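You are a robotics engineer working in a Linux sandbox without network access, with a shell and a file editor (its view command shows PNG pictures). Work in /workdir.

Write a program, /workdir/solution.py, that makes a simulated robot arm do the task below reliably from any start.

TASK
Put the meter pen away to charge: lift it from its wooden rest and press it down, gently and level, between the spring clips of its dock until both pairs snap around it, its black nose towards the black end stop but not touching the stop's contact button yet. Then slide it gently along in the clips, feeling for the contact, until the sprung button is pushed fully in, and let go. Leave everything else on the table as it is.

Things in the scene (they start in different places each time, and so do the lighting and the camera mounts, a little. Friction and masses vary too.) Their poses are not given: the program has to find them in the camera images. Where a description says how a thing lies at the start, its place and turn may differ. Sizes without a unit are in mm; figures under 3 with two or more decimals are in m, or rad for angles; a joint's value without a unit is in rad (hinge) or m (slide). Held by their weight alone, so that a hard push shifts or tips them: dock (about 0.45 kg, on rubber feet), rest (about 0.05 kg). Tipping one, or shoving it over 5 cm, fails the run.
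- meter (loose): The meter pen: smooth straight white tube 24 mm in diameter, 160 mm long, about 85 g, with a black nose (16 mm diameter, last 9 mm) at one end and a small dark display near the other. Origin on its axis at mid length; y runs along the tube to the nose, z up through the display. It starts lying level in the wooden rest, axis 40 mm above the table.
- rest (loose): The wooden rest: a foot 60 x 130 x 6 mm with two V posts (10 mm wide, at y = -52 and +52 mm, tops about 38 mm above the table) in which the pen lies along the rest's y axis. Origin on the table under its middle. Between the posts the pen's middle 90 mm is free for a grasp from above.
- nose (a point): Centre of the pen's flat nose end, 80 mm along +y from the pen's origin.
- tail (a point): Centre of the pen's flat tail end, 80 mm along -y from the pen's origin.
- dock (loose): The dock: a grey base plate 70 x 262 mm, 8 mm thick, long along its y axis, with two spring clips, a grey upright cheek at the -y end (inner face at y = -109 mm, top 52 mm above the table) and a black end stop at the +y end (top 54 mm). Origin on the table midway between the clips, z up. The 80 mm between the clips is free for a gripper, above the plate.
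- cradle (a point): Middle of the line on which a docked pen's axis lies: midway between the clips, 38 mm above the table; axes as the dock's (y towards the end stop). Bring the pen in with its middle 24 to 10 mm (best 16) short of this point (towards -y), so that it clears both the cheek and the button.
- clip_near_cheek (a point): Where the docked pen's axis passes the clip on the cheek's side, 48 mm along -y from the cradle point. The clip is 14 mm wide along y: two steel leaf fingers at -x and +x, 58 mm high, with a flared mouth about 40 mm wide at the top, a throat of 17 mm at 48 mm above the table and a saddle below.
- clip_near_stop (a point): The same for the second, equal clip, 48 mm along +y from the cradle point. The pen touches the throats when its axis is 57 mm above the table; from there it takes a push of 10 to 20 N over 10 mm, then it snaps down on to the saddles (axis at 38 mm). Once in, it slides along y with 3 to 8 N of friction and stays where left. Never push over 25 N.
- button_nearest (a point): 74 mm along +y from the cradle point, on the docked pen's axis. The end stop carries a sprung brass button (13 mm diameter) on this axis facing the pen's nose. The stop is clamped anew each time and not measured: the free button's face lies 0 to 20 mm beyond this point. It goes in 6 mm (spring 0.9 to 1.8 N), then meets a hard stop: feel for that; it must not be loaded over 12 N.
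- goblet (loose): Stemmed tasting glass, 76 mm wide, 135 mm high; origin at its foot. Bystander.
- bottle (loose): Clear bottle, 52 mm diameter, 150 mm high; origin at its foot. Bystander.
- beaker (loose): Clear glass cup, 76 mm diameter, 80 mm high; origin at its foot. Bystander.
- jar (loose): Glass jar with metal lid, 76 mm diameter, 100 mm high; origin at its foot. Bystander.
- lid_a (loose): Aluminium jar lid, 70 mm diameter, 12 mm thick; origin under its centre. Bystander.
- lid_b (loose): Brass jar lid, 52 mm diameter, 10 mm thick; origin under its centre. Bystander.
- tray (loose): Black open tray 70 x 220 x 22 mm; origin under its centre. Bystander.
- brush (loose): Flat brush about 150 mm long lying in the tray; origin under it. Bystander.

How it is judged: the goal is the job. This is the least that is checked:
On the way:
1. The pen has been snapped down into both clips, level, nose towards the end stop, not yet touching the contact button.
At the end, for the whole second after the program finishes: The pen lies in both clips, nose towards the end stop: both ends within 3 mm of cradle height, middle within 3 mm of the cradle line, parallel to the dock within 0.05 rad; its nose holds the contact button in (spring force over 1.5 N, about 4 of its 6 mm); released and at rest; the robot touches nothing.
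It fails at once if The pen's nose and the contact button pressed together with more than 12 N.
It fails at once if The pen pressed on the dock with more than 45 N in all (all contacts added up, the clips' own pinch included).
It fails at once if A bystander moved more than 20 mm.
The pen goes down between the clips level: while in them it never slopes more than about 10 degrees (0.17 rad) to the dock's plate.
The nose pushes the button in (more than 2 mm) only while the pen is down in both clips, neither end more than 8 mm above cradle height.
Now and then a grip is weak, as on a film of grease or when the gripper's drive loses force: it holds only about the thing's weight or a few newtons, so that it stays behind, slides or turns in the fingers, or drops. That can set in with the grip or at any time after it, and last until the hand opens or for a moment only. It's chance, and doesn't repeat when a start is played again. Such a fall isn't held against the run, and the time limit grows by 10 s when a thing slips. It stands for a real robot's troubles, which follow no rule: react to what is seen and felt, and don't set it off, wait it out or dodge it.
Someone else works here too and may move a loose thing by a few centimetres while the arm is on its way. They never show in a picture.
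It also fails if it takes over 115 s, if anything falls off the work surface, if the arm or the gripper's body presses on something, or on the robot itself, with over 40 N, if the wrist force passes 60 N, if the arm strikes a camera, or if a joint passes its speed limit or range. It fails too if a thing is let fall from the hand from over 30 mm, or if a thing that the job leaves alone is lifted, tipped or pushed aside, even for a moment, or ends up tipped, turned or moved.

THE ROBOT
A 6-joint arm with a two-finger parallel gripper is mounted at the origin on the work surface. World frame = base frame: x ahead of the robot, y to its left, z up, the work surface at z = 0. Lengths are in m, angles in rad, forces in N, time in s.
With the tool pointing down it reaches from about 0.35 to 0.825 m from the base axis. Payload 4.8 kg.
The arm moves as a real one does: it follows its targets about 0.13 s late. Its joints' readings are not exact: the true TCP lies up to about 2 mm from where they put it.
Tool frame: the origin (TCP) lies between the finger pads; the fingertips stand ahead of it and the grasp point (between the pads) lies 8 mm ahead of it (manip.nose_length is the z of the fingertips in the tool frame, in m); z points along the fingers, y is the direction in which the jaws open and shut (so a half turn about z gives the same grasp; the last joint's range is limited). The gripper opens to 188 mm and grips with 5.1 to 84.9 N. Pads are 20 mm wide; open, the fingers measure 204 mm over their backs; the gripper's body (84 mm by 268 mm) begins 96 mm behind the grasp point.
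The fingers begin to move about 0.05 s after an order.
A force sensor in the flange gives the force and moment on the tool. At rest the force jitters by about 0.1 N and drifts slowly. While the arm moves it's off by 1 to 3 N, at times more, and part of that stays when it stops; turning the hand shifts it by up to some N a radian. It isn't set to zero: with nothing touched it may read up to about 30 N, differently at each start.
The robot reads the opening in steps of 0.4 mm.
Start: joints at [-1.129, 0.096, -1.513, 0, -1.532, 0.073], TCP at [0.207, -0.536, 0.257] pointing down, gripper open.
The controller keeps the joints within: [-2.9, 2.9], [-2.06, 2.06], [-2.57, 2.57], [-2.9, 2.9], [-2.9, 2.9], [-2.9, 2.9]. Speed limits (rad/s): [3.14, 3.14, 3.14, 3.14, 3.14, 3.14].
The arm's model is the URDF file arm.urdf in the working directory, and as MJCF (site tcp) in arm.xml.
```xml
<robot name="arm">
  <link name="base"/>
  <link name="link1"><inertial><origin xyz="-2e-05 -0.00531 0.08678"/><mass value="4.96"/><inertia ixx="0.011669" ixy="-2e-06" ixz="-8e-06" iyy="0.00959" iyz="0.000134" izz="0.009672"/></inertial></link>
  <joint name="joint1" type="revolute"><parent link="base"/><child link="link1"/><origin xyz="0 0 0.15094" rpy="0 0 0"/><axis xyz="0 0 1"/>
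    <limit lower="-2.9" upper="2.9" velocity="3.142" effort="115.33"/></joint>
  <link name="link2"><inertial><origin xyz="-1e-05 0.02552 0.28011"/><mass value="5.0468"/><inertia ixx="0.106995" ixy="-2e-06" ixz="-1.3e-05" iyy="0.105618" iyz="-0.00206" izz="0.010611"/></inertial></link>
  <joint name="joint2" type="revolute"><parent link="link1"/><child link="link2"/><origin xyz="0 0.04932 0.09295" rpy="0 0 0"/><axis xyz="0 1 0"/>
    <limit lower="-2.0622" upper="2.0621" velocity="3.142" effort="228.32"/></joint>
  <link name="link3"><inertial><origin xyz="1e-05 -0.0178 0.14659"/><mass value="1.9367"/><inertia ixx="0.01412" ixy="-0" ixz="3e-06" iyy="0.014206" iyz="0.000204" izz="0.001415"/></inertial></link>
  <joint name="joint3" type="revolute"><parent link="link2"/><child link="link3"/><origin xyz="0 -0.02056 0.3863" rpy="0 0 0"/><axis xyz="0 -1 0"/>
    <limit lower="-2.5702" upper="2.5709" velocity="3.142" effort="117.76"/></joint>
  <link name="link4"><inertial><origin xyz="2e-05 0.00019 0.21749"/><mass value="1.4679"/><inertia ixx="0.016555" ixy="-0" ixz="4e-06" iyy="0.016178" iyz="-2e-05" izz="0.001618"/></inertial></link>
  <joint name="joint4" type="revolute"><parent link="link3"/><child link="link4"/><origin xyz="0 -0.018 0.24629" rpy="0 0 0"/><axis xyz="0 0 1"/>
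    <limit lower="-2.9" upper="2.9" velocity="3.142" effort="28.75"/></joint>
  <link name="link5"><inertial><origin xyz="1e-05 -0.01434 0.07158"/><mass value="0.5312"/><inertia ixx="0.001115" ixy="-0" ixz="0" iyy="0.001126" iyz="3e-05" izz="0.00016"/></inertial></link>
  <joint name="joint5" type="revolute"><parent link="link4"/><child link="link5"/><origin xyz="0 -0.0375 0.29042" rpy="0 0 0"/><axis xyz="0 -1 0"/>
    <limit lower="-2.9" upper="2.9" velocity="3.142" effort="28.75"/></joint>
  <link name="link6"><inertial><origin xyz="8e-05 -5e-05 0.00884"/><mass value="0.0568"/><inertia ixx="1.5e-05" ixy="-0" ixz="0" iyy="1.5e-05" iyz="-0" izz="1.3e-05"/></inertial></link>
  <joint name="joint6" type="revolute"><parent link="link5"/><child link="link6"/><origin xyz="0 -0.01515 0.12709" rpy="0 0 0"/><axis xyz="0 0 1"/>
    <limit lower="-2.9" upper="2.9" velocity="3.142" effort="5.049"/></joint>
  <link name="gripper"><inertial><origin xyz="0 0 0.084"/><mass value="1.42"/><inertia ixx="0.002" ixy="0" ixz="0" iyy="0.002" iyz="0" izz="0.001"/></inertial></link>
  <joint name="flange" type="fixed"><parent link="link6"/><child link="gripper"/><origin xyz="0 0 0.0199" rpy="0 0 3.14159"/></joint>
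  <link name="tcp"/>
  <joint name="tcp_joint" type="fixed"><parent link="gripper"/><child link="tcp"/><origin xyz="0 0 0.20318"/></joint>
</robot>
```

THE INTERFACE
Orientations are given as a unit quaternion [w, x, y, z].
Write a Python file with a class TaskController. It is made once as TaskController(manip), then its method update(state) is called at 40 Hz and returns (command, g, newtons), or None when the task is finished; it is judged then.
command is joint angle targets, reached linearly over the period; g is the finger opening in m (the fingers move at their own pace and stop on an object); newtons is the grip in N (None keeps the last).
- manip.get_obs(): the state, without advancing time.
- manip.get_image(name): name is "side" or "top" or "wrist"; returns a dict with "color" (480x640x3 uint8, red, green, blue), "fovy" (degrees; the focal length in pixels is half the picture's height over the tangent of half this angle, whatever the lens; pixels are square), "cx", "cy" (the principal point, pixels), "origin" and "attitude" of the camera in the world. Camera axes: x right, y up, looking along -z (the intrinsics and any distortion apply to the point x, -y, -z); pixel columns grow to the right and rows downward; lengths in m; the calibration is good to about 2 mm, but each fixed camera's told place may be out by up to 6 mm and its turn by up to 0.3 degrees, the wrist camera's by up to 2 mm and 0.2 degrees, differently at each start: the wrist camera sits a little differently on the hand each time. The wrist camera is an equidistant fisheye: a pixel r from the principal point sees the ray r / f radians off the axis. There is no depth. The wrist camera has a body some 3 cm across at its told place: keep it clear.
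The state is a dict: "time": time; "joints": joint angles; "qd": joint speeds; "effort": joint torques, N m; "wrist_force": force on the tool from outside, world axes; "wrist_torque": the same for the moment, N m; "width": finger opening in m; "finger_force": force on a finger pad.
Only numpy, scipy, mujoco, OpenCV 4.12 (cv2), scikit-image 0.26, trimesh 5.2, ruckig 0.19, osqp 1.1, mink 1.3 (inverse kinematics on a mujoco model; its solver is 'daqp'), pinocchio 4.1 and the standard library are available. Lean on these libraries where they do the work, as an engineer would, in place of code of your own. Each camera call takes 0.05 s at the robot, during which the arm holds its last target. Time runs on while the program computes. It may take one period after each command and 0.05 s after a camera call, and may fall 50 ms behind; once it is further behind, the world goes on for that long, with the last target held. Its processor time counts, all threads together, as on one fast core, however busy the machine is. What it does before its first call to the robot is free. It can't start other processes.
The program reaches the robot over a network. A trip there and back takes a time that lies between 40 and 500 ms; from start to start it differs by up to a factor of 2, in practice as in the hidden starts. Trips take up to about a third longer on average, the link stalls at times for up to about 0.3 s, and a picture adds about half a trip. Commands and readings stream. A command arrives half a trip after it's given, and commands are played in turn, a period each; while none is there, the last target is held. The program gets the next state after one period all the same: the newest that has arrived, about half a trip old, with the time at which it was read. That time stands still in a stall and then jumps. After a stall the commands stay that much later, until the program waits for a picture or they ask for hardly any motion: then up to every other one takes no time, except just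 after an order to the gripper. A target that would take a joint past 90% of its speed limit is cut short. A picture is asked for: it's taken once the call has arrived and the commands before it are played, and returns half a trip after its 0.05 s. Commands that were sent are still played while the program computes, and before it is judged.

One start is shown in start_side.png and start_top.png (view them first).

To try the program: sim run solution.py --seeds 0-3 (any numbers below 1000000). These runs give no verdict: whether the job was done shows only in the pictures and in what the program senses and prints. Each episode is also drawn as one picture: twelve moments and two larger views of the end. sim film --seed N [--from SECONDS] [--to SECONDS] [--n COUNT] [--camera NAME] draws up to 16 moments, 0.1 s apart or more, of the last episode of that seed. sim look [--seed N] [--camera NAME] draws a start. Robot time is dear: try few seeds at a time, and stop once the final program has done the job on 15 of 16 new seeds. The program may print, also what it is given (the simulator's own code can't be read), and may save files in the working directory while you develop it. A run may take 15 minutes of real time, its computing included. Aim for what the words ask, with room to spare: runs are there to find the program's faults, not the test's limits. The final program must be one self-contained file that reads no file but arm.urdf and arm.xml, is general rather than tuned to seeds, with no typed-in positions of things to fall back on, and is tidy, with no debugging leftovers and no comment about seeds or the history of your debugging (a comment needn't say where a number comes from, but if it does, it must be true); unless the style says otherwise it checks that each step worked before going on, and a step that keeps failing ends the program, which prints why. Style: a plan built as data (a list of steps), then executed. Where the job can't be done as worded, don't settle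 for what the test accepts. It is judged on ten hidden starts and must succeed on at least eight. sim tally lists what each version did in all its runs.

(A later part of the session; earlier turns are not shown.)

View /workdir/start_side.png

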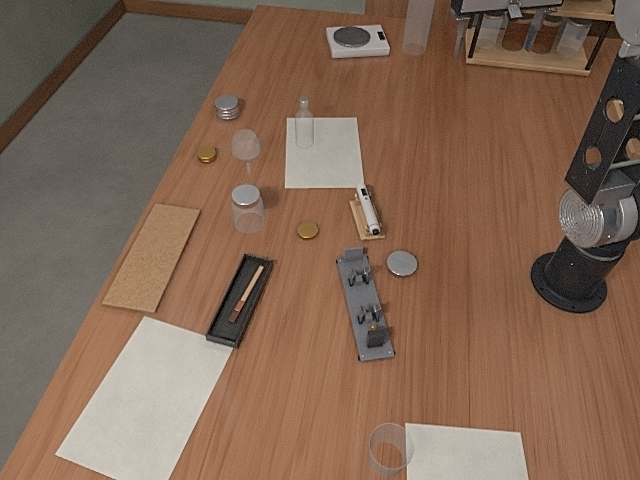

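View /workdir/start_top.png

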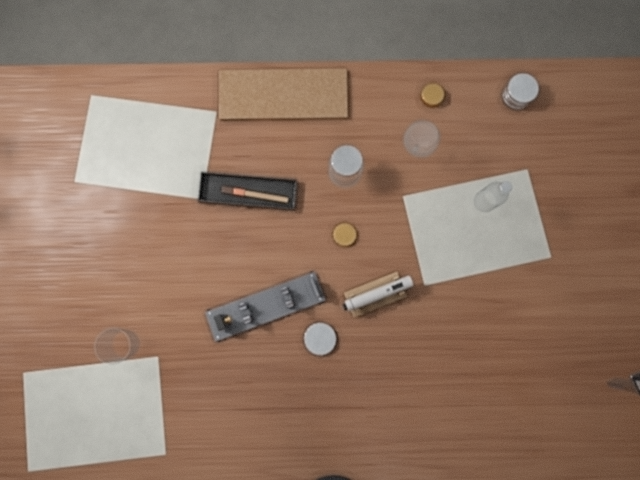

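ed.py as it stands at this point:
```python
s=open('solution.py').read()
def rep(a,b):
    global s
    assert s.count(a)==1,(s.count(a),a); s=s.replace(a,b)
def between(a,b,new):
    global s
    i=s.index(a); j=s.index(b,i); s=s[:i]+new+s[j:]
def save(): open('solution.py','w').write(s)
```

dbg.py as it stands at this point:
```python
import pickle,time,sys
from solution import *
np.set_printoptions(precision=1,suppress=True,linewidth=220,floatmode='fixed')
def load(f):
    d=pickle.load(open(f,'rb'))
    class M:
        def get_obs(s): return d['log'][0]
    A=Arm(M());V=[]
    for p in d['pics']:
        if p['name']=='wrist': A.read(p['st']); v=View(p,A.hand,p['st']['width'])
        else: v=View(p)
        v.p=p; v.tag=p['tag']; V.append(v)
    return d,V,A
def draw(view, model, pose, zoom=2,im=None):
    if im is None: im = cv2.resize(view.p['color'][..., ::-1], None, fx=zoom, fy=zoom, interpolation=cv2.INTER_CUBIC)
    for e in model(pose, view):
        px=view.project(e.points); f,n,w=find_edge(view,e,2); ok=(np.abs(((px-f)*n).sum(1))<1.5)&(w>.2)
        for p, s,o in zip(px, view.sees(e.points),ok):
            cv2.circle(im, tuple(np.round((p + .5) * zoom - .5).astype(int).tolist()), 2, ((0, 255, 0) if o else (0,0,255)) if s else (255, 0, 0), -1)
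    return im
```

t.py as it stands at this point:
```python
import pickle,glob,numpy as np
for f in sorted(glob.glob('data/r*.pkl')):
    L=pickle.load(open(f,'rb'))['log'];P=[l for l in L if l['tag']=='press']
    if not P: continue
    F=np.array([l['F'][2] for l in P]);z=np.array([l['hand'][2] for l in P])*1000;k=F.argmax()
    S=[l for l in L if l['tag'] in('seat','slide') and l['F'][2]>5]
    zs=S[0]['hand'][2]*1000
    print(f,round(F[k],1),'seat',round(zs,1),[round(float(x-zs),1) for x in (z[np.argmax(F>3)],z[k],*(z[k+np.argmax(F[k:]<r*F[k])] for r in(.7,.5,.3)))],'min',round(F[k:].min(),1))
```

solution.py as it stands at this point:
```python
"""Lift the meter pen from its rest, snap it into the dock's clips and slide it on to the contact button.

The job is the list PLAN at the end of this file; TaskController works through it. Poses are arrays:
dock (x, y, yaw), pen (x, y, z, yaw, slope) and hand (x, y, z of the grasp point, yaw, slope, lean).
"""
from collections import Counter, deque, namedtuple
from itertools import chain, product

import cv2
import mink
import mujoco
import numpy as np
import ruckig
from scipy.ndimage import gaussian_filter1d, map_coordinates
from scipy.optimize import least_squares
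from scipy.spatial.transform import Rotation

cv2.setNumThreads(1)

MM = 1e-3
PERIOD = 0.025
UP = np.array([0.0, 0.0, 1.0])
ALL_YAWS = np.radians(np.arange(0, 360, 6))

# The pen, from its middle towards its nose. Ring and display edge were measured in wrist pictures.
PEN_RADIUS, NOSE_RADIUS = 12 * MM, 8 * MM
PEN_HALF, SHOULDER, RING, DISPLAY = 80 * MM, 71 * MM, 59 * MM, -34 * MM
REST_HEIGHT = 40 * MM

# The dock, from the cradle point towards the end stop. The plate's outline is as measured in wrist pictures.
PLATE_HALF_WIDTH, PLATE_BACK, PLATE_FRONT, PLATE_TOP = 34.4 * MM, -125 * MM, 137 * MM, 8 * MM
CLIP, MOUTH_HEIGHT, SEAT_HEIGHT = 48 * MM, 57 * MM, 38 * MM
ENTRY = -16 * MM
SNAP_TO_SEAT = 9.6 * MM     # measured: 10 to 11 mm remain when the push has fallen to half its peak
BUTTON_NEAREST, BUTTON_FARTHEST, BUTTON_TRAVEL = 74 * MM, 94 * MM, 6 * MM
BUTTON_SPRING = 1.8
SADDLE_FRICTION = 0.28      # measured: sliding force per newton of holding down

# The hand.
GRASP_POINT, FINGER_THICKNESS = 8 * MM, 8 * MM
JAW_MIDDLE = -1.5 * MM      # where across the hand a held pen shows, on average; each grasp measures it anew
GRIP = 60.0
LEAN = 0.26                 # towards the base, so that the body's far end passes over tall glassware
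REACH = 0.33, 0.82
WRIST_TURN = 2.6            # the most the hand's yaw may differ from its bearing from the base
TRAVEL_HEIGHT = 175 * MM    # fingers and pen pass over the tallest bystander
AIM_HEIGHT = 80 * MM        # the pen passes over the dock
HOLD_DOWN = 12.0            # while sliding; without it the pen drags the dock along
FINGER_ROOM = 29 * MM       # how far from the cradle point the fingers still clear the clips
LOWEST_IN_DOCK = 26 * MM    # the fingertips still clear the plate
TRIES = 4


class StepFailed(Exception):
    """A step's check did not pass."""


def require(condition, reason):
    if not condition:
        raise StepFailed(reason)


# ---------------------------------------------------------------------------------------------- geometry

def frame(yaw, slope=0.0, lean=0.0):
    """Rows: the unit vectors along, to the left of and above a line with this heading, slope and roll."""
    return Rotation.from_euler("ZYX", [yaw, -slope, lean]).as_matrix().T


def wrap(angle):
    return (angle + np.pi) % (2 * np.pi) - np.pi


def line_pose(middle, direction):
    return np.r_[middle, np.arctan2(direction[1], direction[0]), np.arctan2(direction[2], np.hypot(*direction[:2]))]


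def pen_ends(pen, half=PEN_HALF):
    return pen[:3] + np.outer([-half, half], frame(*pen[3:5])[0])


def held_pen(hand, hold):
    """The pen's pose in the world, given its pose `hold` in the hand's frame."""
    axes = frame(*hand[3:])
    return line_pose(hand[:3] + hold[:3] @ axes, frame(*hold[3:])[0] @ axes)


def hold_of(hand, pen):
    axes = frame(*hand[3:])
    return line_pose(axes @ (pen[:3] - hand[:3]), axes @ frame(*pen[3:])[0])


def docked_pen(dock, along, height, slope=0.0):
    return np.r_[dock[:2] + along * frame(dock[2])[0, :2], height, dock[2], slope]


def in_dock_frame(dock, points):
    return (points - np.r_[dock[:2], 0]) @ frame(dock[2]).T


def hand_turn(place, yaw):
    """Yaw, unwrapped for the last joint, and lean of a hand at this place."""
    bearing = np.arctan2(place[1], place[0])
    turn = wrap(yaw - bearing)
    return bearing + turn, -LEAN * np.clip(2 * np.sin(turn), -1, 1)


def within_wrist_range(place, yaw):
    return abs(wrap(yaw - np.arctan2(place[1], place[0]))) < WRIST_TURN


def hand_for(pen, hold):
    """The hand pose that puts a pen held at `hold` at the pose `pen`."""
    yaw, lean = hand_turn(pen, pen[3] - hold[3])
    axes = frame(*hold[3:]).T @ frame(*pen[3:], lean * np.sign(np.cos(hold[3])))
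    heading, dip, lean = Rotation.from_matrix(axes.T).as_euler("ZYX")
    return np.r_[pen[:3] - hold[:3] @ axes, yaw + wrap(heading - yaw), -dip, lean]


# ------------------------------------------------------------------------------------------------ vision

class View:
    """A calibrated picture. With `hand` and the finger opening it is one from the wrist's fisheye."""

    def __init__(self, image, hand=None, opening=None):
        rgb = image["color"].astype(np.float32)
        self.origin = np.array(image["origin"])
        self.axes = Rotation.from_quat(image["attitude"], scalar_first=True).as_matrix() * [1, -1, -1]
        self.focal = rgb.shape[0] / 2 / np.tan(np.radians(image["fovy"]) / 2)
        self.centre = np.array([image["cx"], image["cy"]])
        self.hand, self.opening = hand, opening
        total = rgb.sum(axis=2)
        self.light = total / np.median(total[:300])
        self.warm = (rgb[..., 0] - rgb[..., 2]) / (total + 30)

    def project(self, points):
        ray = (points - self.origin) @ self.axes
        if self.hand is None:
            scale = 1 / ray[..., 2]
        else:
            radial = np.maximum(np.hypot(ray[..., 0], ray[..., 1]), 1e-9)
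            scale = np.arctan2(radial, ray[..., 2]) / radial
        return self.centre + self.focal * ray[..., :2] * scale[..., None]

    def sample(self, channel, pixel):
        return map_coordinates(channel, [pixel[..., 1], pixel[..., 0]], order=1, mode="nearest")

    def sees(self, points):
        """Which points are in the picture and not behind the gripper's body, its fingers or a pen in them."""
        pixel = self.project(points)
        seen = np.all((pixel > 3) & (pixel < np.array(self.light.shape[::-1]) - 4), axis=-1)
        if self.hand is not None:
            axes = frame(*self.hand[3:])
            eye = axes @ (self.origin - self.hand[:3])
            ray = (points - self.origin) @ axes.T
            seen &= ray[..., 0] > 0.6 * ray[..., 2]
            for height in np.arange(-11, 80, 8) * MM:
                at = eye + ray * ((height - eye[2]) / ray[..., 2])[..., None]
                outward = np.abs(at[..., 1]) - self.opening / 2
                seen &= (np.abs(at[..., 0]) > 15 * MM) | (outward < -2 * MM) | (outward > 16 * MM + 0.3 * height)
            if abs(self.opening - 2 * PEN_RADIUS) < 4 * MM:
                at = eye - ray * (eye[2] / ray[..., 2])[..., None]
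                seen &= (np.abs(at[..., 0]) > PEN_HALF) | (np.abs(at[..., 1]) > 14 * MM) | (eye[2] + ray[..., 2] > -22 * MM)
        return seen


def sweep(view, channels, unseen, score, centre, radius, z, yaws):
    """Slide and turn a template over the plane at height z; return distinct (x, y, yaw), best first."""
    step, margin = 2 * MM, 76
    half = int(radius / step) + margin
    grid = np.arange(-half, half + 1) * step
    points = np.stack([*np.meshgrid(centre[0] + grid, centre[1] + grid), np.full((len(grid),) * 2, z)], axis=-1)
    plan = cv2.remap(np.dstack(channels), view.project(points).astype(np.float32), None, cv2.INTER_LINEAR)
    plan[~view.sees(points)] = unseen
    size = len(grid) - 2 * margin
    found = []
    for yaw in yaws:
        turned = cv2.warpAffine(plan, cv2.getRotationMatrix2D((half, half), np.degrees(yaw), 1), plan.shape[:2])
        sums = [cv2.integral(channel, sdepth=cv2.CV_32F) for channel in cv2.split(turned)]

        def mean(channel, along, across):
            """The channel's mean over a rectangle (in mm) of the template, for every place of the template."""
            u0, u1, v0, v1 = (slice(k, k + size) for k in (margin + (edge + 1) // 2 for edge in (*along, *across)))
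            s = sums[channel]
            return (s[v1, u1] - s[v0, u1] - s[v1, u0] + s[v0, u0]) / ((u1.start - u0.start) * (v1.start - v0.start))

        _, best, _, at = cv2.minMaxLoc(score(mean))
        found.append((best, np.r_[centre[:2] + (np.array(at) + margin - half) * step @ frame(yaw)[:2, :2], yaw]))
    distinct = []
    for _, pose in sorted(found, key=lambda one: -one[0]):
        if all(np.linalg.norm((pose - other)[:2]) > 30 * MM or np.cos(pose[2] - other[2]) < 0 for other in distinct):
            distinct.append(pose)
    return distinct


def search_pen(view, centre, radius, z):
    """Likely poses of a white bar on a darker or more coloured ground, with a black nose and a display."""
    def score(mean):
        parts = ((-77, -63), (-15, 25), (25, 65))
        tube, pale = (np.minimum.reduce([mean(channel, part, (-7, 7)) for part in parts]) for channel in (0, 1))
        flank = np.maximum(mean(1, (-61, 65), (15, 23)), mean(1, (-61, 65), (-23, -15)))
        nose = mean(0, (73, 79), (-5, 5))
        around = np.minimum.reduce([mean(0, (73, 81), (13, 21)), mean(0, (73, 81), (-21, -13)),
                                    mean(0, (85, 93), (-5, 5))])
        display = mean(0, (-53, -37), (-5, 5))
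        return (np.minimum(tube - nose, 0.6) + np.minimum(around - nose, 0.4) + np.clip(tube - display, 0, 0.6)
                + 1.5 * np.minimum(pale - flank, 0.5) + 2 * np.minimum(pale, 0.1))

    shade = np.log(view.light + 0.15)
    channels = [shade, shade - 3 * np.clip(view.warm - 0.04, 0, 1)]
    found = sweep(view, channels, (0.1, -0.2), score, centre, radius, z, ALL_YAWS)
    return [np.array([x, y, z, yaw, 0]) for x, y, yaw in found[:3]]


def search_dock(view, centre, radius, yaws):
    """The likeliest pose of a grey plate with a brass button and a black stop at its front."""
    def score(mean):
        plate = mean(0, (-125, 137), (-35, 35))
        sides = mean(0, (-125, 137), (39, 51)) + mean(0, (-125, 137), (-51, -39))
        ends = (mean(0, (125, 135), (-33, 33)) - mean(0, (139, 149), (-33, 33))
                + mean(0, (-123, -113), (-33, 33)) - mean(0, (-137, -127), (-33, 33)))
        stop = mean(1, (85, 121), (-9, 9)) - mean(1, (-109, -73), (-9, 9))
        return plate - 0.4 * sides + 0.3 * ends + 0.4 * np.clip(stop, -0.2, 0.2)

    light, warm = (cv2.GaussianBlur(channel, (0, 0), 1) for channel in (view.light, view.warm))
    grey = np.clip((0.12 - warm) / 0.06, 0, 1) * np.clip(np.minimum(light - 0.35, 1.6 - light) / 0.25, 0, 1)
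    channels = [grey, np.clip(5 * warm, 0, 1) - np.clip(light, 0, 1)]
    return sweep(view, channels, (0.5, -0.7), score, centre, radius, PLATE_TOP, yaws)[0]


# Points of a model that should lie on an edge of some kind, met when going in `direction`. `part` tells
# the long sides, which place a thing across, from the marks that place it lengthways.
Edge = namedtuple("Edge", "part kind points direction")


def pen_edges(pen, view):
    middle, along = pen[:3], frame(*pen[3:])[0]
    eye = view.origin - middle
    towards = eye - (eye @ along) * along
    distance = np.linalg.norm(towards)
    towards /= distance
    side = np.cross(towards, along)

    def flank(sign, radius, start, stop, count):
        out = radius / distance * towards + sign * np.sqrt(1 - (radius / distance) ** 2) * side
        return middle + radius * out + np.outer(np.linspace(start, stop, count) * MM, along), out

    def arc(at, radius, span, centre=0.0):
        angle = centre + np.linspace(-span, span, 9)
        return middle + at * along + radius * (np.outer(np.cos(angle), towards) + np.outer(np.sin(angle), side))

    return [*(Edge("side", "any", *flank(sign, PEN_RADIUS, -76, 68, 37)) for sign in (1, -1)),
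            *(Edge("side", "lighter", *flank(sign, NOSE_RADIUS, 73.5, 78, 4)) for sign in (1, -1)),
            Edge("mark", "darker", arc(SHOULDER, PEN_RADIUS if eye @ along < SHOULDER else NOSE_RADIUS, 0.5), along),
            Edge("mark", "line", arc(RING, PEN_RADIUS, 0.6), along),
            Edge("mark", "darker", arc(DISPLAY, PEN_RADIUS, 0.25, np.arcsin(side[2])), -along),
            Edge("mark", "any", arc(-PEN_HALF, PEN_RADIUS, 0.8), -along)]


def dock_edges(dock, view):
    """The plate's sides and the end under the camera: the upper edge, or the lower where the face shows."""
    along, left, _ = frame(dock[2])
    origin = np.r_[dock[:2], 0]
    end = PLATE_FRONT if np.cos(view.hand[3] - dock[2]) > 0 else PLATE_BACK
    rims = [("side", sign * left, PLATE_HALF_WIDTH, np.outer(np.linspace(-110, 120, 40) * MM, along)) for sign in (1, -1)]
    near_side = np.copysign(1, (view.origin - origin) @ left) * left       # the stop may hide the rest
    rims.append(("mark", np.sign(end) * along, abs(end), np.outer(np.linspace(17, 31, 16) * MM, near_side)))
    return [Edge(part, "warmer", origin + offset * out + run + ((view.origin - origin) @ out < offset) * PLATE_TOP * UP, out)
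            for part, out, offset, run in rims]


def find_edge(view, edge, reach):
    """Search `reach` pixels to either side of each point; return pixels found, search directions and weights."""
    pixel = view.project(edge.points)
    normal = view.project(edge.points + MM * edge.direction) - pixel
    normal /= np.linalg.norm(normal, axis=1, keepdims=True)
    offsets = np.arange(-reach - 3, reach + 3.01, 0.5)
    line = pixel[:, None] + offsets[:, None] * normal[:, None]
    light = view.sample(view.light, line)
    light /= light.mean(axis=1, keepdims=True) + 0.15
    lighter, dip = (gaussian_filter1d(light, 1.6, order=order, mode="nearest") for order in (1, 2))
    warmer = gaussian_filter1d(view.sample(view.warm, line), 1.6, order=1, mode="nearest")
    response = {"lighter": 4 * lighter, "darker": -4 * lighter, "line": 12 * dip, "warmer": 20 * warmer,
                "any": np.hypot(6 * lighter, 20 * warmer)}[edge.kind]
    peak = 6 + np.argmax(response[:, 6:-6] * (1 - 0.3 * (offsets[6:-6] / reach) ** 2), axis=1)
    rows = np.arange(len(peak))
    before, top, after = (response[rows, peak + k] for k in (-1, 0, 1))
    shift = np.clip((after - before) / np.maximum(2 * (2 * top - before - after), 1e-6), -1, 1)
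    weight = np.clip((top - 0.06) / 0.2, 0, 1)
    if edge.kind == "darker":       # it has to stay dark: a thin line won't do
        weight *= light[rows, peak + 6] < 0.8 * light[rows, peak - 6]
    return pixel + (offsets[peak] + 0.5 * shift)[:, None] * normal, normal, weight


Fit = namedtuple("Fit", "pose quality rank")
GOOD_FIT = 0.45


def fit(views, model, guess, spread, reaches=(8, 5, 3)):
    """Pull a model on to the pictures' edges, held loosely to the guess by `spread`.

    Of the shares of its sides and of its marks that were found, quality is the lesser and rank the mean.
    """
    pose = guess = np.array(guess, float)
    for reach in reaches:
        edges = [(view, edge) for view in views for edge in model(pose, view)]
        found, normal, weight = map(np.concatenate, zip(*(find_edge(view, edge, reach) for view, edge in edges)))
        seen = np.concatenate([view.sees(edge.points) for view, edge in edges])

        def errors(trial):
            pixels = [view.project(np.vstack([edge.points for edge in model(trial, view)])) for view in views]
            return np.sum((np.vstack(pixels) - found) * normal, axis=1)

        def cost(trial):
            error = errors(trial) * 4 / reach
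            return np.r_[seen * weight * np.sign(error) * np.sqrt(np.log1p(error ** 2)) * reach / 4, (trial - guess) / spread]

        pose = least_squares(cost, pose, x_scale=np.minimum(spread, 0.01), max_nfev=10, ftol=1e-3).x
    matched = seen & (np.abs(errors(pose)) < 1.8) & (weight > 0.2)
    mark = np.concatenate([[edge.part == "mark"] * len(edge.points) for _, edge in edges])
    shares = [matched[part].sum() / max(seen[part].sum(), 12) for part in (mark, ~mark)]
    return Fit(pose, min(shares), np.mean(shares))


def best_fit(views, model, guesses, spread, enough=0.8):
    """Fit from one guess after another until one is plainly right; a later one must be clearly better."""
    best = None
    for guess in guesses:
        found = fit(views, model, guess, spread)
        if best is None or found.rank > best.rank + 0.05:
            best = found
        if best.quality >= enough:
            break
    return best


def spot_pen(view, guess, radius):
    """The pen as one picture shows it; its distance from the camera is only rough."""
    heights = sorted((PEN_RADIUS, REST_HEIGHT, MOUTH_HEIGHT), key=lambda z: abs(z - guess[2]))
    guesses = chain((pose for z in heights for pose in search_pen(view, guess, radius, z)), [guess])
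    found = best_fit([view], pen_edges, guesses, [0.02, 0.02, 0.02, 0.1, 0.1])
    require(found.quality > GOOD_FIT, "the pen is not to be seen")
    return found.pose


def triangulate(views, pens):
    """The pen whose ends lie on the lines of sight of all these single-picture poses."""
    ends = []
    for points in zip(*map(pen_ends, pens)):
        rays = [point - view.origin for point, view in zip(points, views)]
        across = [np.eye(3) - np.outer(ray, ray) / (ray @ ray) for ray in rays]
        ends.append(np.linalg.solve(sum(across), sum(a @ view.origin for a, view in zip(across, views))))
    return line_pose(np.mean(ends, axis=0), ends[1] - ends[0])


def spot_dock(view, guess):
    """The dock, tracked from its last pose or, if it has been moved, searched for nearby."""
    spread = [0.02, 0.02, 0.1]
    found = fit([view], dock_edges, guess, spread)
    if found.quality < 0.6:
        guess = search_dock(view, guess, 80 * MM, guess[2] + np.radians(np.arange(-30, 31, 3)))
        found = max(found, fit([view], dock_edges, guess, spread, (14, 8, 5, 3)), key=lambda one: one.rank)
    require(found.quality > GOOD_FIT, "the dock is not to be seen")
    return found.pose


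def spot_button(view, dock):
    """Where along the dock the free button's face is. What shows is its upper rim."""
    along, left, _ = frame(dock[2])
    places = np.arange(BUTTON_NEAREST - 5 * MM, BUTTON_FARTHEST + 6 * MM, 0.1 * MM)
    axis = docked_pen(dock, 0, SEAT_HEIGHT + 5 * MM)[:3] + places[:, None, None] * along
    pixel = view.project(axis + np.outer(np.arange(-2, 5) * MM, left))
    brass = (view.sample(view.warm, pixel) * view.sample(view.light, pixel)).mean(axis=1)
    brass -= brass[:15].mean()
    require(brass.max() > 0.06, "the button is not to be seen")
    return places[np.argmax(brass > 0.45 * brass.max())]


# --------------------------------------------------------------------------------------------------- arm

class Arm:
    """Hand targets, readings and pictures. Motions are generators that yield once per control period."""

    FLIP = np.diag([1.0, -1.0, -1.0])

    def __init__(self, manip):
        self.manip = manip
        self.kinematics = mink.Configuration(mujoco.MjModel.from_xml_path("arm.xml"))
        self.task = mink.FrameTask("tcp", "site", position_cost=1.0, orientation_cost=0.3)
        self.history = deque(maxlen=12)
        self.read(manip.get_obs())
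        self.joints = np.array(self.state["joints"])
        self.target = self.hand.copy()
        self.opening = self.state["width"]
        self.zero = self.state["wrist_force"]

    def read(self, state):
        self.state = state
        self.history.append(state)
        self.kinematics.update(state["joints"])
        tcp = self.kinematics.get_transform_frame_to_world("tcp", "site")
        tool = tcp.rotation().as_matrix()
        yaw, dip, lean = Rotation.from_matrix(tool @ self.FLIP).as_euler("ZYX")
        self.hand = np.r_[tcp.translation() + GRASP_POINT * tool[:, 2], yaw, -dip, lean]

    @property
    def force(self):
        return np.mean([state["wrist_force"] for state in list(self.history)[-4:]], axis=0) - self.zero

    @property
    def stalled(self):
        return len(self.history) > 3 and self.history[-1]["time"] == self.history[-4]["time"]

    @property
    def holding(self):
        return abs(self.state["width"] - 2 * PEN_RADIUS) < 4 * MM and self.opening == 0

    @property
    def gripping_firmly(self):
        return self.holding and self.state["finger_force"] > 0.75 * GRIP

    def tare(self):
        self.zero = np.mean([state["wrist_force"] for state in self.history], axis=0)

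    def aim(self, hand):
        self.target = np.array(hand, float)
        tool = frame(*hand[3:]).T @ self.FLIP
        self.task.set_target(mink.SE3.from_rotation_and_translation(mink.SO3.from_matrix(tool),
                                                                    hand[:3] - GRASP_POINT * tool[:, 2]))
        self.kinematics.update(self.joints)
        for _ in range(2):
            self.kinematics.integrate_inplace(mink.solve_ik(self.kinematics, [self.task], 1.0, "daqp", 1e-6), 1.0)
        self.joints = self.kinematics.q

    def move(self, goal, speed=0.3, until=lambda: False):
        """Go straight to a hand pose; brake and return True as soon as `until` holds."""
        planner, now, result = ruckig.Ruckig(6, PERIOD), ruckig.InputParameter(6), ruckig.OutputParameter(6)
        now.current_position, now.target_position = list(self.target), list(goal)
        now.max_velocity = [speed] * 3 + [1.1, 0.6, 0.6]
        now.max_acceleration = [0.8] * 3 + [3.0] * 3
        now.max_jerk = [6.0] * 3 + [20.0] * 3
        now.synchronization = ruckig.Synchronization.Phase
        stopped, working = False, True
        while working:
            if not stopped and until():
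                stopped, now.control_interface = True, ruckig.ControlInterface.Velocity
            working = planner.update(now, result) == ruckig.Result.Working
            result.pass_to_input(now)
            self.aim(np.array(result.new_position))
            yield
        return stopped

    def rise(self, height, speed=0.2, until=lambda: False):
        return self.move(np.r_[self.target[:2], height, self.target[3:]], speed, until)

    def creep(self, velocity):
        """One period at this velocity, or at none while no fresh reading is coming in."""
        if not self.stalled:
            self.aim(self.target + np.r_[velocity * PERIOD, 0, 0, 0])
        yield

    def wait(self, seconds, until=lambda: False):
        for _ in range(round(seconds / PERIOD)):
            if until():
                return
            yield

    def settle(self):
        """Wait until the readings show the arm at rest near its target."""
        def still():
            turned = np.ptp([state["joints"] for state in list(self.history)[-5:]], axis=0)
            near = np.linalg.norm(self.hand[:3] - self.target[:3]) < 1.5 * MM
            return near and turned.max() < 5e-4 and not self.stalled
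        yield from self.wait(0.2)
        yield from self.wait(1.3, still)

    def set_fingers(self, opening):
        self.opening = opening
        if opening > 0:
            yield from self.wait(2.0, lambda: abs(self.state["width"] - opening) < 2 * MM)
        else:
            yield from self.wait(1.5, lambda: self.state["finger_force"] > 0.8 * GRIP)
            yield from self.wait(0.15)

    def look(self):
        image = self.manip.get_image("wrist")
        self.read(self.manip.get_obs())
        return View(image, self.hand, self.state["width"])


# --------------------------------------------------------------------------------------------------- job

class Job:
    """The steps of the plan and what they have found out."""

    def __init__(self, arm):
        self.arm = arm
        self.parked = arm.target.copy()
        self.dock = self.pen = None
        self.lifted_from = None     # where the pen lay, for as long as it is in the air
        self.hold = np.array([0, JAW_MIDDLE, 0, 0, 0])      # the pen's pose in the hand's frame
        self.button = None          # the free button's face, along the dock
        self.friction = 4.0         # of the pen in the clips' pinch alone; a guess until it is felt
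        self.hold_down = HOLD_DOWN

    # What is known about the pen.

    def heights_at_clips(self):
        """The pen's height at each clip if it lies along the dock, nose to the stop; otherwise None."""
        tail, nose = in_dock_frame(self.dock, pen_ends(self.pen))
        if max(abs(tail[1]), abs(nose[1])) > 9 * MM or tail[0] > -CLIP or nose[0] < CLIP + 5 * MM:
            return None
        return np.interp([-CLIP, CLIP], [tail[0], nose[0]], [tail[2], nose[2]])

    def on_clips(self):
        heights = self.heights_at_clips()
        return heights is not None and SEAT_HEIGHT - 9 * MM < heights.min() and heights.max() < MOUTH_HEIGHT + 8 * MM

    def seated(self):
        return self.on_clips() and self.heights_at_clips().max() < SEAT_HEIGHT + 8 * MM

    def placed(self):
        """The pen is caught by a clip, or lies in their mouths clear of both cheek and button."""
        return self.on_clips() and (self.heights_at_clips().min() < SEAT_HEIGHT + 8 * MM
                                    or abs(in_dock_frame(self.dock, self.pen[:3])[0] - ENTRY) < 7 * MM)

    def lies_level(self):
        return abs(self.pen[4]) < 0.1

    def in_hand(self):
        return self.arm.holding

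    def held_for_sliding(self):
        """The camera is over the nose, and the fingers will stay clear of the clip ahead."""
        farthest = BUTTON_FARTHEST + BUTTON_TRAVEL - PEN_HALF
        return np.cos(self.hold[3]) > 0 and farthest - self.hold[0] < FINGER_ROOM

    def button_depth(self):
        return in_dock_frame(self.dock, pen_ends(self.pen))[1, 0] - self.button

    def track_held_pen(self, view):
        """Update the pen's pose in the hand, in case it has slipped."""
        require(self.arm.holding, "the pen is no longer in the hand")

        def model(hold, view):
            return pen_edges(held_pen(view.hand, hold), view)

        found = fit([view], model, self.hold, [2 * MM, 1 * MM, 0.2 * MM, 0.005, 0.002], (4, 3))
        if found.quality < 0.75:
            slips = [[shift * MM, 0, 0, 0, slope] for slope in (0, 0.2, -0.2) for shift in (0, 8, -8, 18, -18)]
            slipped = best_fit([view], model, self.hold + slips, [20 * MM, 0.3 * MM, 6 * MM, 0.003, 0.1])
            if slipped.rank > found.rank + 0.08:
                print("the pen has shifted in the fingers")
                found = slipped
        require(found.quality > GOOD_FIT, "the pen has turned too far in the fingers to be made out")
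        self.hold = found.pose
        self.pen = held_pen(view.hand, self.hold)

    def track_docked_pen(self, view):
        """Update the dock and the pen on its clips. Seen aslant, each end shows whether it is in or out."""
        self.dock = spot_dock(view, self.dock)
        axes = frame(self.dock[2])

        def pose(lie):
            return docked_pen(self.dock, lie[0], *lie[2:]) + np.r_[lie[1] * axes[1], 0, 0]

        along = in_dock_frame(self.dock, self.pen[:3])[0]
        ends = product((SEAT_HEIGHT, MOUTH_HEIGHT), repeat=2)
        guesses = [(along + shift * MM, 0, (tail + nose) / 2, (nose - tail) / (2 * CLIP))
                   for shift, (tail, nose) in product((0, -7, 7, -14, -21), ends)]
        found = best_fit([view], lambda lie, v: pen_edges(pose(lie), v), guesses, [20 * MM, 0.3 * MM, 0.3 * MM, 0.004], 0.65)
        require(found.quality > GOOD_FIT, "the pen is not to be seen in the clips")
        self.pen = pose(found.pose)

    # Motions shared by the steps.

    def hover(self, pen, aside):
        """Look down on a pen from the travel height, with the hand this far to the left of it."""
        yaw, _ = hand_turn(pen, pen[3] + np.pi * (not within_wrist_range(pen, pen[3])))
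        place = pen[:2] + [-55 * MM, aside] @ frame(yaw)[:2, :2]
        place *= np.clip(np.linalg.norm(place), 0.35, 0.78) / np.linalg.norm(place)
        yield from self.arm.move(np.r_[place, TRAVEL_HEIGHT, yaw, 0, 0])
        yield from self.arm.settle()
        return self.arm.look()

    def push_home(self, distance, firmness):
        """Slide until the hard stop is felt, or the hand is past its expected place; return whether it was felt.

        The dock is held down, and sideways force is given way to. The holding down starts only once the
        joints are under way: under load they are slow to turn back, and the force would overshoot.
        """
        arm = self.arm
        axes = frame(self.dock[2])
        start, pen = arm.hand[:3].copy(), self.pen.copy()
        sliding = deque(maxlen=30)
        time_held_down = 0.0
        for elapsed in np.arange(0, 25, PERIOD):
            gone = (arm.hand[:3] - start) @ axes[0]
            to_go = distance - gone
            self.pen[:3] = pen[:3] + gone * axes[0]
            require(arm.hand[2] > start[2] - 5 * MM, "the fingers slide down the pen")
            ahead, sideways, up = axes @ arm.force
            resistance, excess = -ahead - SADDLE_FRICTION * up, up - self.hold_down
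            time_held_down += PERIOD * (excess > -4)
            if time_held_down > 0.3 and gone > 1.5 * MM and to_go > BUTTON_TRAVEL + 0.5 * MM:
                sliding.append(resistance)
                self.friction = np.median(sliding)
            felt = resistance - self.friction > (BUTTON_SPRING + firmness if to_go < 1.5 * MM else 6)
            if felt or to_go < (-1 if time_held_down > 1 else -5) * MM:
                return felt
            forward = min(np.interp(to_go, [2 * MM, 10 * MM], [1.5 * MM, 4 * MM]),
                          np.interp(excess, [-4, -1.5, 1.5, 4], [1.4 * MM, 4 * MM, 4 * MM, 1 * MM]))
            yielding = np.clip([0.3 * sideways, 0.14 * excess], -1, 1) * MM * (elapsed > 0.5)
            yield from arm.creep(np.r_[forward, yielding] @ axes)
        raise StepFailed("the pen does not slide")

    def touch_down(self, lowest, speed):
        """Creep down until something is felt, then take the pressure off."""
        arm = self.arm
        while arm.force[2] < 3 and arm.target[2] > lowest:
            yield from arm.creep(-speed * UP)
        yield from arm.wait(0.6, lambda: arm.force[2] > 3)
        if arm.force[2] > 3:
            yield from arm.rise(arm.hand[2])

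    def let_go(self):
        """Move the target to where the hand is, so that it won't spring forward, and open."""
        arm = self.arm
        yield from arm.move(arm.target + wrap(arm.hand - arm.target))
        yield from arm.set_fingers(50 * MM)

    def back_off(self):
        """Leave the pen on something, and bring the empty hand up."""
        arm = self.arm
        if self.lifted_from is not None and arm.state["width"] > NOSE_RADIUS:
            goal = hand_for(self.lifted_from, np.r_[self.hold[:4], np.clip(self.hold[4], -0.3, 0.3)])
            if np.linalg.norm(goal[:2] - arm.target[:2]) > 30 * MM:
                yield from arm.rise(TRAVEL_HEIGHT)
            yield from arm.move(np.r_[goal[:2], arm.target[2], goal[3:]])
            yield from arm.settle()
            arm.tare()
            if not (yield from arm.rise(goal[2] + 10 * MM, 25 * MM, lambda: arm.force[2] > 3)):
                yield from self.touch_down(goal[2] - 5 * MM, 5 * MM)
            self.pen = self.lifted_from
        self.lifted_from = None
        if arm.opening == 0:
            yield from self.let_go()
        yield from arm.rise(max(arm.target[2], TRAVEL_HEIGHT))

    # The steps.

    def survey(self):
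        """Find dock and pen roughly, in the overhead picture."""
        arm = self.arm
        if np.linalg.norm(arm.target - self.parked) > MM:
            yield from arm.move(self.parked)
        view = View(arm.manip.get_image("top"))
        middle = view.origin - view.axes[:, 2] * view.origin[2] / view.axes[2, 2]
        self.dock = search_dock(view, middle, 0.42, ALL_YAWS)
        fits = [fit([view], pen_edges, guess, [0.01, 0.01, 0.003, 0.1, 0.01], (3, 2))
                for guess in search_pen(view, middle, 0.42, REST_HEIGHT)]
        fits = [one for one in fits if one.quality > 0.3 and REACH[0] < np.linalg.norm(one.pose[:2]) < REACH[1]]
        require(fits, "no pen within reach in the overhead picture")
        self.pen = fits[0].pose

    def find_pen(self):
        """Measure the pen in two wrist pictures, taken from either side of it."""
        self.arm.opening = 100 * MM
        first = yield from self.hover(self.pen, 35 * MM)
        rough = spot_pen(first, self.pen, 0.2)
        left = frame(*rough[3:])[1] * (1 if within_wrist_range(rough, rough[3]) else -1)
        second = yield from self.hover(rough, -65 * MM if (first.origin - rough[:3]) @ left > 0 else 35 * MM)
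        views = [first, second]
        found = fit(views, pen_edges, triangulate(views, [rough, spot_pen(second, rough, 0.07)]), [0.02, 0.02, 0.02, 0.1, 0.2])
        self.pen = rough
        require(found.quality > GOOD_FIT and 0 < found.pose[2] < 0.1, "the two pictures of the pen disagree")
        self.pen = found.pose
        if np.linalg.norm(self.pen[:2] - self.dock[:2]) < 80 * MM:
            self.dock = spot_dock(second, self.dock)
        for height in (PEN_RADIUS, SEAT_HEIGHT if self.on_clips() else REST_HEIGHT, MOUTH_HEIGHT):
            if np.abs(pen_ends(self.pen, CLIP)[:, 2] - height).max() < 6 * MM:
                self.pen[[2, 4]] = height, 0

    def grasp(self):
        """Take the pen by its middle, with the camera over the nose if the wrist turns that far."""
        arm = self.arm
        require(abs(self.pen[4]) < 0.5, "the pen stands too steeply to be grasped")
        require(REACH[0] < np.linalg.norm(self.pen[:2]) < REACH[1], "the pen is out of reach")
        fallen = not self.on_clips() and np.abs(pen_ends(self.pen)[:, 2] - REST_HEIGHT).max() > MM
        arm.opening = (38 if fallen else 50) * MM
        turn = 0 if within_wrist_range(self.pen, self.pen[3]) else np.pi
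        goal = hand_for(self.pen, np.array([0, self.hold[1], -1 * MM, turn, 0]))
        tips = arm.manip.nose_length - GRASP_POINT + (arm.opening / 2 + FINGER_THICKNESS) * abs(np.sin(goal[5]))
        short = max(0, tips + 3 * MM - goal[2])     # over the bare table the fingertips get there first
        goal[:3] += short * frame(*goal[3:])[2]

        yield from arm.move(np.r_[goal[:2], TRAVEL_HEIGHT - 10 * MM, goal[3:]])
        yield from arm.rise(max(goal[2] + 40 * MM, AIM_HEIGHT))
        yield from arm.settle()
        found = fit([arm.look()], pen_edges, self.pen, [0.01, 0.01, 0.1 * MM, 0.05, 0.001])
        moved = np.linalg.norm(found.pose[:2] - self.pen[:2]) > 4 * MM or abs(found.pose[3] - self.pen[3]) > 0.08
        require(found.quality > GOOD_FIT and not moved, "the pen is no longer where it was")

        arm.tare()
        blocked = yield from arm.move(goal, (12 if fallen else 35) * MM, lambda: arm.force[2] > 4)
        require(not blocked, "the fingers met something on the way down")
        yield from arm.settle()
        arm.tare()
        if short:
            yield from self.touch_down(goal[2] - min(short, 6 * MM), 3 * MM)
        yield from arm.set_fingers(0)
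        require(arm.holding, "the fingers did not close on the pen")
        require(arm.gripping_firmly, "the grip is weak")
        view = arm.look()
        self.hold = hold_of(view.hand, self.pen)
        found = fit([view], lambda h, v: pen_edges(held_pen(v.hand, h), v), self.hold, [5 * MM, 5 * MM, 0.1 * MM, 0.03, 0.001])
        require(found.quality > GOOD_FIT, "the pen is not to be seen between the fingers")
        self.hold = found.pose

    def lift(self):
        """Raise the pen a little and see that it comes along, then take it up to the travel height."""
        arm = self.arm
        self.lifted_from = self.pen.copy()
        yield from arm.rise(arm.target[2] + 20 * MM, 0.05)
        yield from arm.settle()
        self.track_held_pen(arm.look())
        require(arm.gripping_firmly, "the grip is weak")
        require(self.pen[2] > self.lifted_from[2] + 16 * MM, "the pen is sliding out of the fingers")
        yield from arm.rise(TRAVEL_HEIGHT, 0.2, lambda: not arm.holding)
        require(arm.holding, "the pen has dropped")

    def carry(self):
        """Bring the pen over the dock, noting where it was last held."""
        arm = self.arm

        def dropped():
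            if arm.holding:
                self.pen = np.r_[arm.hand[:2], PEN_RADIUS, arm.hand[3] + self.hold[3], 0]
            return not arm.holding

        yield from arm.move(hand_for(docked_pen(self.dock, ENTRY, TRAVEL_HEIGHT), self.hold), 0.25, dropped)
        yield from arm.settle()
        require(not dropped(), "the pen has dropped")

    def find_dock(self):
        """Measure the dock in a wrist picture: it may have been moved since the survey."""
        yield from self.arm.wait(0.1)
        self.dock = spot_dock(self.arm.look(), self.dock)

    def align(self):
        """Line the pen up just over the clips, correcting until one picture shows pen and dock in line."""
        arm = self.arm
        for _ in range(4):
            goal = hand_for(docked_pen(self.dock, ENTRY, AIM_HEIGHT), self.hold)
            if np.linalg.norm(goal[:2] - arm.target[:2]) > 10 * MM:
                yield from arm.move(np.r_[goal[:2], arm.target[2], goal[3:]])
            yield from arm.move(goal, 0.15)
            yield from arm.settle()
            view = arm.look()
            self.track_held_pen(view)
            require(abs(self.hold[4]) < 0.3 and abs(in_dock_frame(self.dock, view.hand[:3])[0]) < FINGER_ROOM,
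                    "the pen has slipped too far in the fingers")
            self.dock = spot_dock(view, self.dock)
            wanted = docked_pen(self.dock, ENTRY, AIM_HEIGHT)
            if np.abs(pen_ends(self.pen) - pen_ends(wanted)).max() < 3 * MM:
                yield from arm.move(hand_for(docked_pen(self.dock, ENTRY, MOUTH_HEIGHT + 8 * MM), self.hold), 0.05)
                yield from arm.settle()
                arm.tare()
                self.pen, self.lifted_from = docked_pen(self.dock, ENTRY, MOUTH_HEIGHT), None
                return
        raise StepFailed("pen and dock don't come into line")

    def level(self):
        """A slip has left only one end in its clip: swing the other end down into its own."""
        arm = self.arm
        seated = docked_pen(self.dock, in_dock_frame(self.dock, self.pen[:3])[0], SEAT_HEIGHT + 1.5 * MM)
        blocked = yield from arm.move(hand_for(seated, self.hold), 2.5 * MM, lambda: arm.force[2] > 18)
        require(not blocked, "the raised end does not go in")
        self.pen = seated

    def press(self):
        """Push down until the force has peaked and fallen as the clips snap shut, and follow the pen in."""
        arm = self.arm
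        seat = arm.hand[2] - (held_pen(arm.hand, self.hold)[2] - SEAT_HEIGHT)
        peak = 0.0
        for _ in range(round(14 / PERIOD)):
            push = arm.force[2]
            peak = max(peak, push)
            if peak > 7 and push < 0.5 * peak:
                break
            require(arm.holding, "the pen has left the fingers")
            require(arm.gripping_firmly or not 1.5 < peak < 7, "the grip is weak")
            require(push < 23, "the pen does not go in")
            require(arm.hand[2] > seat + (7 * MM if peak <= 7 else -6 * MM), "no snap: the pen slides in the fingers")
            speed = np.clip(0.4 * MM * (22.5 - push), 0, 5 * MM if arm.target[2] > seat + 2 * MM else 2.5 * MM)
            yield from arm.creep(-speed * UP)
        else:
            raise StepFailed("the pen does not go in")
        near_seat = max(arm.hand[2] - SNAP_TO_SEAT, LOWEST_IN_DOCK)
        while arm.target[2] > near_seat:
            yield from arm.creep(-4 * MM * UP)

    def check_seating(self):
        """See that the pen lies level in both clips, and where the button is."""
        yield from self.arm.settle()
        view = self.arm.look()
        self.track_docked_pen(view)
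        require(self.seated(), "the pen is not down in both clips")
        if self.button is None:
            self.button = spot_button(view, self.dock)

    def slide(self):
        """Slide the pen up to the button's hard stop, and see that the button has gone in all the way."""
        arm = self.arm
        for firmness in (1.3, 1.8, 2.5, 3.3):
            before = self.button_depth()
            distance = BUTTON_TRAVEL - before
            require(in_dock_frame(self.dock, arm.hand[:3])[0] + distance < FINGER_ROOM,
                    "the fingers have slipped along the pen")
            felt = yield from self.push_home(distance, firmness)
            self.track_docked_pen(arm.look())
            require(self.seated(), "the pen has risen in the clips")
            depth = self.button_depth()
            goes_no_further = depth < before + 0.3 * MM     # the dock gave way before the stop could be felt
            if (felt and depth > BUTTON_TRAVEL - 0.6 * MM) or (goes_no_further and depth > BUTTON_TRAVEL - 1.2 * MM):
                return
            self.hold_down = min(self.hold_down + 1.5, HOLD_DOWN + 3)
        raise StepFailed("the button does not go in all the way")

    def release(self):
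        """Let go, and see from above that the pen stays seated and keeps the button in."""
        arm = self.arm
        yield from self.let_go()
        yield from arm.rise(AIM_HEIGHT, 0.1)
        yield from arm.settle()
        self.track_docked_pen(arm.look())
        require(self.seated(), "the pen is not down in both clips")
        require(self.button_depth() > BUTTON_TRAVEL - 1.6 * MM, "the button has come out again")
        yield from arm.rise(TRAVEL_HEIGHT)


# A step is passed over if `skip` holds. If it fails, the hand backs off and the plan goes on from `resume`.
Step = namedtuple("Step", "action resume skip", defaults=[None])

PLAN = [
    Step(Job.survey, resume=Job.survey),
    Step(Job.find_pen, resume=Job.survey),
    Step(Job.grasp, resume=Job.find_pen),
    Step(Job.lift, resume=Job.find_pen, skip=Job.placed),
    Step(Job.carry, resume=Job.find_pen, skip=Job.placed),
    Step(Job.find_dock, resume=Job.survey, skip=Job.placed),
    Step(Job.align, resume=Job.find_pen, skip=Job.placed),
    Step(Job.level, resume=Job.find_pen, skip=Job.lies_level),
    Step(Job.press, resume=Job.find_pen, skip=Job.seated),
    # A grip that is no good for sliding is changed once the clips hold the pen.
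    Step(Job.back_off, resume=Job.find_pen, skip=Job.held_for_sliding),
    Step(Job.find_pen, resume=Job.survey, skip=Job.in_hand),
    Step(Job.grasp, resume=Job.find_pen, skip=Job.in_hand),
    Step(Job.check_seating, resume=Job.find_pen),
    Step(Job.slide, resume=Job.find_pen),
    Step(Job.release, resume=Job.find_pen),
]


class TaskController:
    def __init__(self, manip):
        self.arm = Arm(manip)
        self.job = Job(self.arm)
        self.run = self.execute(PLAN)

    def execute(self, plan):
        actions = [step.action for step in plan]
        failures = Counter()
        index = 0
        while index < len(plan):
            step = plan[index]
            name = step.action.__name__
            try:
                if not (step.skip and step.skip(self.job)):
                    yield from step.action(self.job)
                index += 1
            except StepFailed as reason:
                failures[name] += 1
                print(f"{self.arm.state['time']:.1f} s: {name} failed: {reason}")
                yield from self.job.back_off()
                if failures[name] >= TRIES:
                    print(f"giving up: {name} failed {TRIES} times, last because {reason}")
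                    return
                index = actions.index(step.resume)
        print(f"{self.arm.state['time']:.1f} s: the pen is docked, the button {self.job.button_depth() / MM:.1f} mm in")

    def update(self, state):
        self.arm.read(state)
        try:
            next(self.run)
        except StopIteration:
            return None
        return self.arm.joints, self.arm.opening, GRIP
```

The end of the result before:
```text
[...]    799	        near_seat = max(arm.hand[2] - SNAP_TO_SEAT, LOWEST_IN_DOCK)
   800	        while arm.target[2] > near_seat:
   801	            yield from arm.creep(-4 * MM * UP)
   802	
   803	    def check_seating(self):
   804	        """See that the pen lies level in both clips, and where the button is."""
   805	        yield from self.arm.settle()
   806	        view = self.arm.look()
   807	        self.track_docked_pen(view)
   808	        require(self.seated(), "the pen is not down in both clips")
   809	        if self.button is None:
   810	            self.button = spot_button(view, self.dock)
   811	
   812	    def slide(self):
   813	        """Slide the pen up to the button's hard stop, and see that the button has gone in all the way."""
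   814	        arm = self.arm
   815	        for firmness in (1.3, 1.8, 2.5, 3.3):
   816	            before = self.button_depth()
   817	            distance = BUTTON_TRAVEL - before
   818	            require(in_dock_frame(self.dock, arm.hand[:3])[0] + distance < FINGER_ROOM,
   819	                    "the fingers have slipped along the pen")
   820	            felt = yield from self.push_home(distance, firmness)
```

```bash
cd /workdir; python - <<'E'
from ed import *
rep("measured: 10 to 11 mm remain when","measured: about 10 mm remain when")
rep("lambda: arm.force[2] > 4)","lambda: arm.force[2] > 5)")
rep("""                seen &= (np.abs(at[..., 0]) > PEN_HALF) | (np.abs(at[..., 1]) > 14 * MM) | (eye[2] + ray[..., 2] > -22 * MM)
""","""                beyond = eye[2] + ray[..., 2] < -22 * MM
                seen &= ~(beyond & (np.abs(at[..., 0]) < PEN_HALF) & (np.abs(at[..., 1]) < 14 * MM))
""")
between('    rims = [("side"',"\n\ndef find_edge",'''    near_side = np.copysign(1, (view.origin - origin) @ left) * left       # the stop may hide the rest of the end

    def rim(part, out, offset, run, start, stop, count):
        height = PLATE_TOP if (view.origin - origin) @ out < offset else 0
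        points = origin + offset * out + height * UP + np.outer(np.linspace(start, stop, count) * MM, run)
        return Edge(part, "warmer", points, out)

    return [*(rim("side", sign * left, PLATE_HALF_WIDTH, along, -110, 120, 40) for sign in (1, -1)),
            rim("mark", np.sign(end) * along, abs(end), near_side, 17, 31, 16)]
''')
rep("""            return np.r_[seen * weight * np.sign(error) * np.sqrt(np.log1p(error ** 2)) * reach / 4, (trial - guess) / spread]
""","""            cauchy = np.sign(error) * np.sqrt(np.log1p(error ** 2)) * reach / 4
            return np.r_[seen * weight * cauchy, (trial - guess) / spread]
""")
rep("""        found = best_fit([view], lambda lie, v: pen_edges(pose(lie), v), guesses, [20 * MM, 0.3 * MM, 0.3 * MM, 0.004], 0.65)
""","""        spread = [20 * MM, 0.3 * MM, 0.3 * MM, 0.004]
        found = best_fit([view], lambda lie, view: pen_edges(pose(lie), view), guesses, spread, enough=0.65)
""")
rep("""        found = fit(views, pen_edges, triangulate(views, [rough, spot_pen(second, rough, 0.07)]), [0.02, 0.02, 0.02, 0.1, 0.2])
""","""        guess = triangulate(views, [rough, spot_pen(second, rough, 0.07)])
        found = fit(views, pen_edges, guess, [0.02, 0.02, 0.02, 0.1, 0.2])
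""")
rep("lambda h, v: pen_edges(held_pen(v.hand, h), v), self.hold","held_pen_edges, self.hold")
rep("""
        def model(hold, view):
            return pen_edges(held_pen(view.hand, hold), view)

""","")
rep("fit([view], model, self.hold, [2","fit([view], held_pen_edges, self.hold, [2")
rep("best_fit([view], model, self.hold + slips","best_fit([view], held_pen_edges, self.hold + slips")
rep("def dock_edges(","def held_pen_edges(hold, view):\n    return pen_edges(held_pen(view.hand, hold), view)\n\n\ndef dock_edges(")
rep('''        yield from self.arm.wait(0.1)
        self.dock = spot_dock''','''        yield from self.arm.settle()
        self.dock = spot_dock''')
rep('''0.25, dropped)
        yield from arm.settle()
''','''0.25, dropped)
''')
save()
E
awk 'length>120{print FILENAME": "FNR": "length}' solution.py; sed -n '/    def release/,$p' solution.py; cat > t.py <<'E'
from dbg import *
d,V,A=load('data/r21_6569.pkl');q0=A.joints.copy();mx=np.zeros(6);rng=np.random.default_rng(0);sp=0
def go(g):
    global mx,sp
    for _ in A.move(g):
        mx=np.maximum(mx,np.abs(A.joints))
for i in range(60):
    e=lambda a,b:rng.choice([a,b,rng.uniform(a,b)])
    pen=np.array([e(.37,.67),e(-.39,-.08),.04,e(.6,2.5),0]);dk=np.array([e(.39,.68),e(.02,.36),e(1.17,1.97)])
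    A.joints=q0.copy();A.read(d['log'][0]);A.target=A.hand.copy()
    h=np.array([0,0,0,0 if within_wrist_range(pen,pen[3]) else np.pi,0]);yaw=hand_turn(pen,pen[3]+h[3])[0]
    for a in(.035,-.065): go(np.r_[pen[:2]+[-.055,a]@frame(yaw)[:2,:2],.175,yaw,0,0])
    for p in(pen,pen+[0,0,.135,0,0],docked_pen(dk,-.016,.175),docked_pen(dk,-.016,.038)): go(hand_for(p,h))
print(np.round(mx,2).tolist())
E
python t.py; sim run solution.py --seeds 100-103
```

```text
    def release(self):
        """Let go, and see from above that the pen stays seated and keeps the button in."""
        arm = self.arm
        yield from self.let_go()
        yield from arm.rise(AIM_HEIGHT, 0.1)
        yield from arm.settle()
        self.track_docked_pen(arm.look())
        require(self.seated(), "the pen is not down in both clips")
        require(self.button_depth() > BUTTON_TRAVEL - 1.6 * MM, "the button has come out again")
        yield from arm.rise(TRAVEL_HEIGHT)


# A step is passed over if `skip` holds. If it fails, the hand backs off and the plan goes on from `resume`.
Step = namedtuple("Step", "action resume skip", defaults=[None])

PLAN = [
    Step(Job.survey, resume=Job.survey),
    Step(Job.find_pen, resume=Job.survey),
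    Step(Job.grasp, resume=Job.find_pen),
    Step(Job.lift, resume=Job.find_pen, skip=Job.placed),
    Step(Job.carry, resume=Job.find_pen, skip=Job.placed),
    Step(Job.find_dock, resume=Job.survey, skip=Job.placed),
    Step(Job.align, resume=Job.find_pen, skip=Job.placed),
    Step(Job.level, resume=Job.find_pen, skip=Job.lies_level),
    Step(Job.press, resume=Job.find_pen, skip=Job.seated),
    # A grip that is no good for sliding is changed once the clips hold the pen.
    Step(Job.back_off, resume=Job.find_pen, skip=Job.held_for_sliding),
    Step(Job.find_pen, resume=Job.survey, skip=Job.in_hand),
    Step(Job.grasp, resume=Job.find_pen, skip=Job.in_hand),
    Step(Job.check_seating, resume=Job.find_pen),
    Step(Job.slide, resume=Job.find_pen),
    Step(Job.release, resume=Job.find_pen),
]


class TaskController:
    def __init__(self, manip):
        self.arm = Arm(manip)
        self.job = Job(self.arm)
        self.run = self.execute(PLAN)

    def execute(self, plan):
        actions = [step.action for step in plan]
        failures = Counter()
        index = 0
        while index < len(plan):
            step = plan[index]
            name = step.action.__name__
            try:
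                if not (step.skip and step.skip(self.job)):
                    yield from step.action(self.job)
                index += 1
            except StepFailed as reason:
                failures[name] += 1
                print(f"{self.arm.state['time']:.1f} s: {name} failed: {reason}")
                yield from self.job.back_off()
                if failures[name] >= TRIES:
                    print(f"giving up: {name} failed {TRIES} times, last because {reason}")
                    return
                index = actions.index(step.resume)
        print(f"{self.arm.state['time']:.1f} s: the pen is docked, the button {self.job.button_depth() / MM:.1f} mm in")

    def update(self, state):
        self.arm.read(state)
        try:
            next(self.run)
        except StopIteration:
            return None
        return self.arm.joints, self.arm.opening, GRIP
[1.13, 0.97, 2.52, 0.28, 1.71, 2.75]
seed 100: ran (47.44 s, 2.66 s of it while the program computed)
  peaks (forces smoothed over 0.04 s; joint_speed as a share of its limit): {'wrist_N': 15.02, 'joint_speed': 0.39}
  printed:
    46.0 s: the pen is docked, the button 6.3 mm in
seed 101: ran (60.72 s, 2.1 s of it while the program computed)
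  peaks (forces smoothed over 0.04 s; joint_speed as a share of its limit): {'wrist_N': 13.84, 'joint_speed': 0.31}
  printed:
    14.9 s: lift failed: the grip is weak
    59.2 s: the pen is docked, the button 6.0 mm in
seed 102: ran (50.11 s, 1.79 s of it while the program computed)
  peaks (forces smoothed over 0.04 s; joint_speed as a share of its limit): {'wrist_N': 13.28, 'joint_speed': 0.39}; upsets: ['dock was moved 26 mm at 16.9 s']
  printed:
    48.6 s: the pen is docked, the button 6.2 mm in
seed 103: ran (48.79 s, 2.08 s of it while the program computed)
  peaks (forces smoothed over 0.04 s; joint_speed as a share of its limit): {'wrist_N': 14.42, 'joint_speed': 0.31}; upsets: ['dock was moved 18 mm at 16.9 s']
  printed:
    47.3 s: the pen is docked, the button 6.3 mm in
seed 100 drawn, picture: /workdir/pics/film_29_100.png
seed 101 drawn, picture: /workdir/pics/film_29_101.png
seed 102 drawn, picture: /workdir/pics/film_29_102.png
seed 103 drawn, picture: /workdir/pics/film_29_103.png
4 run
```

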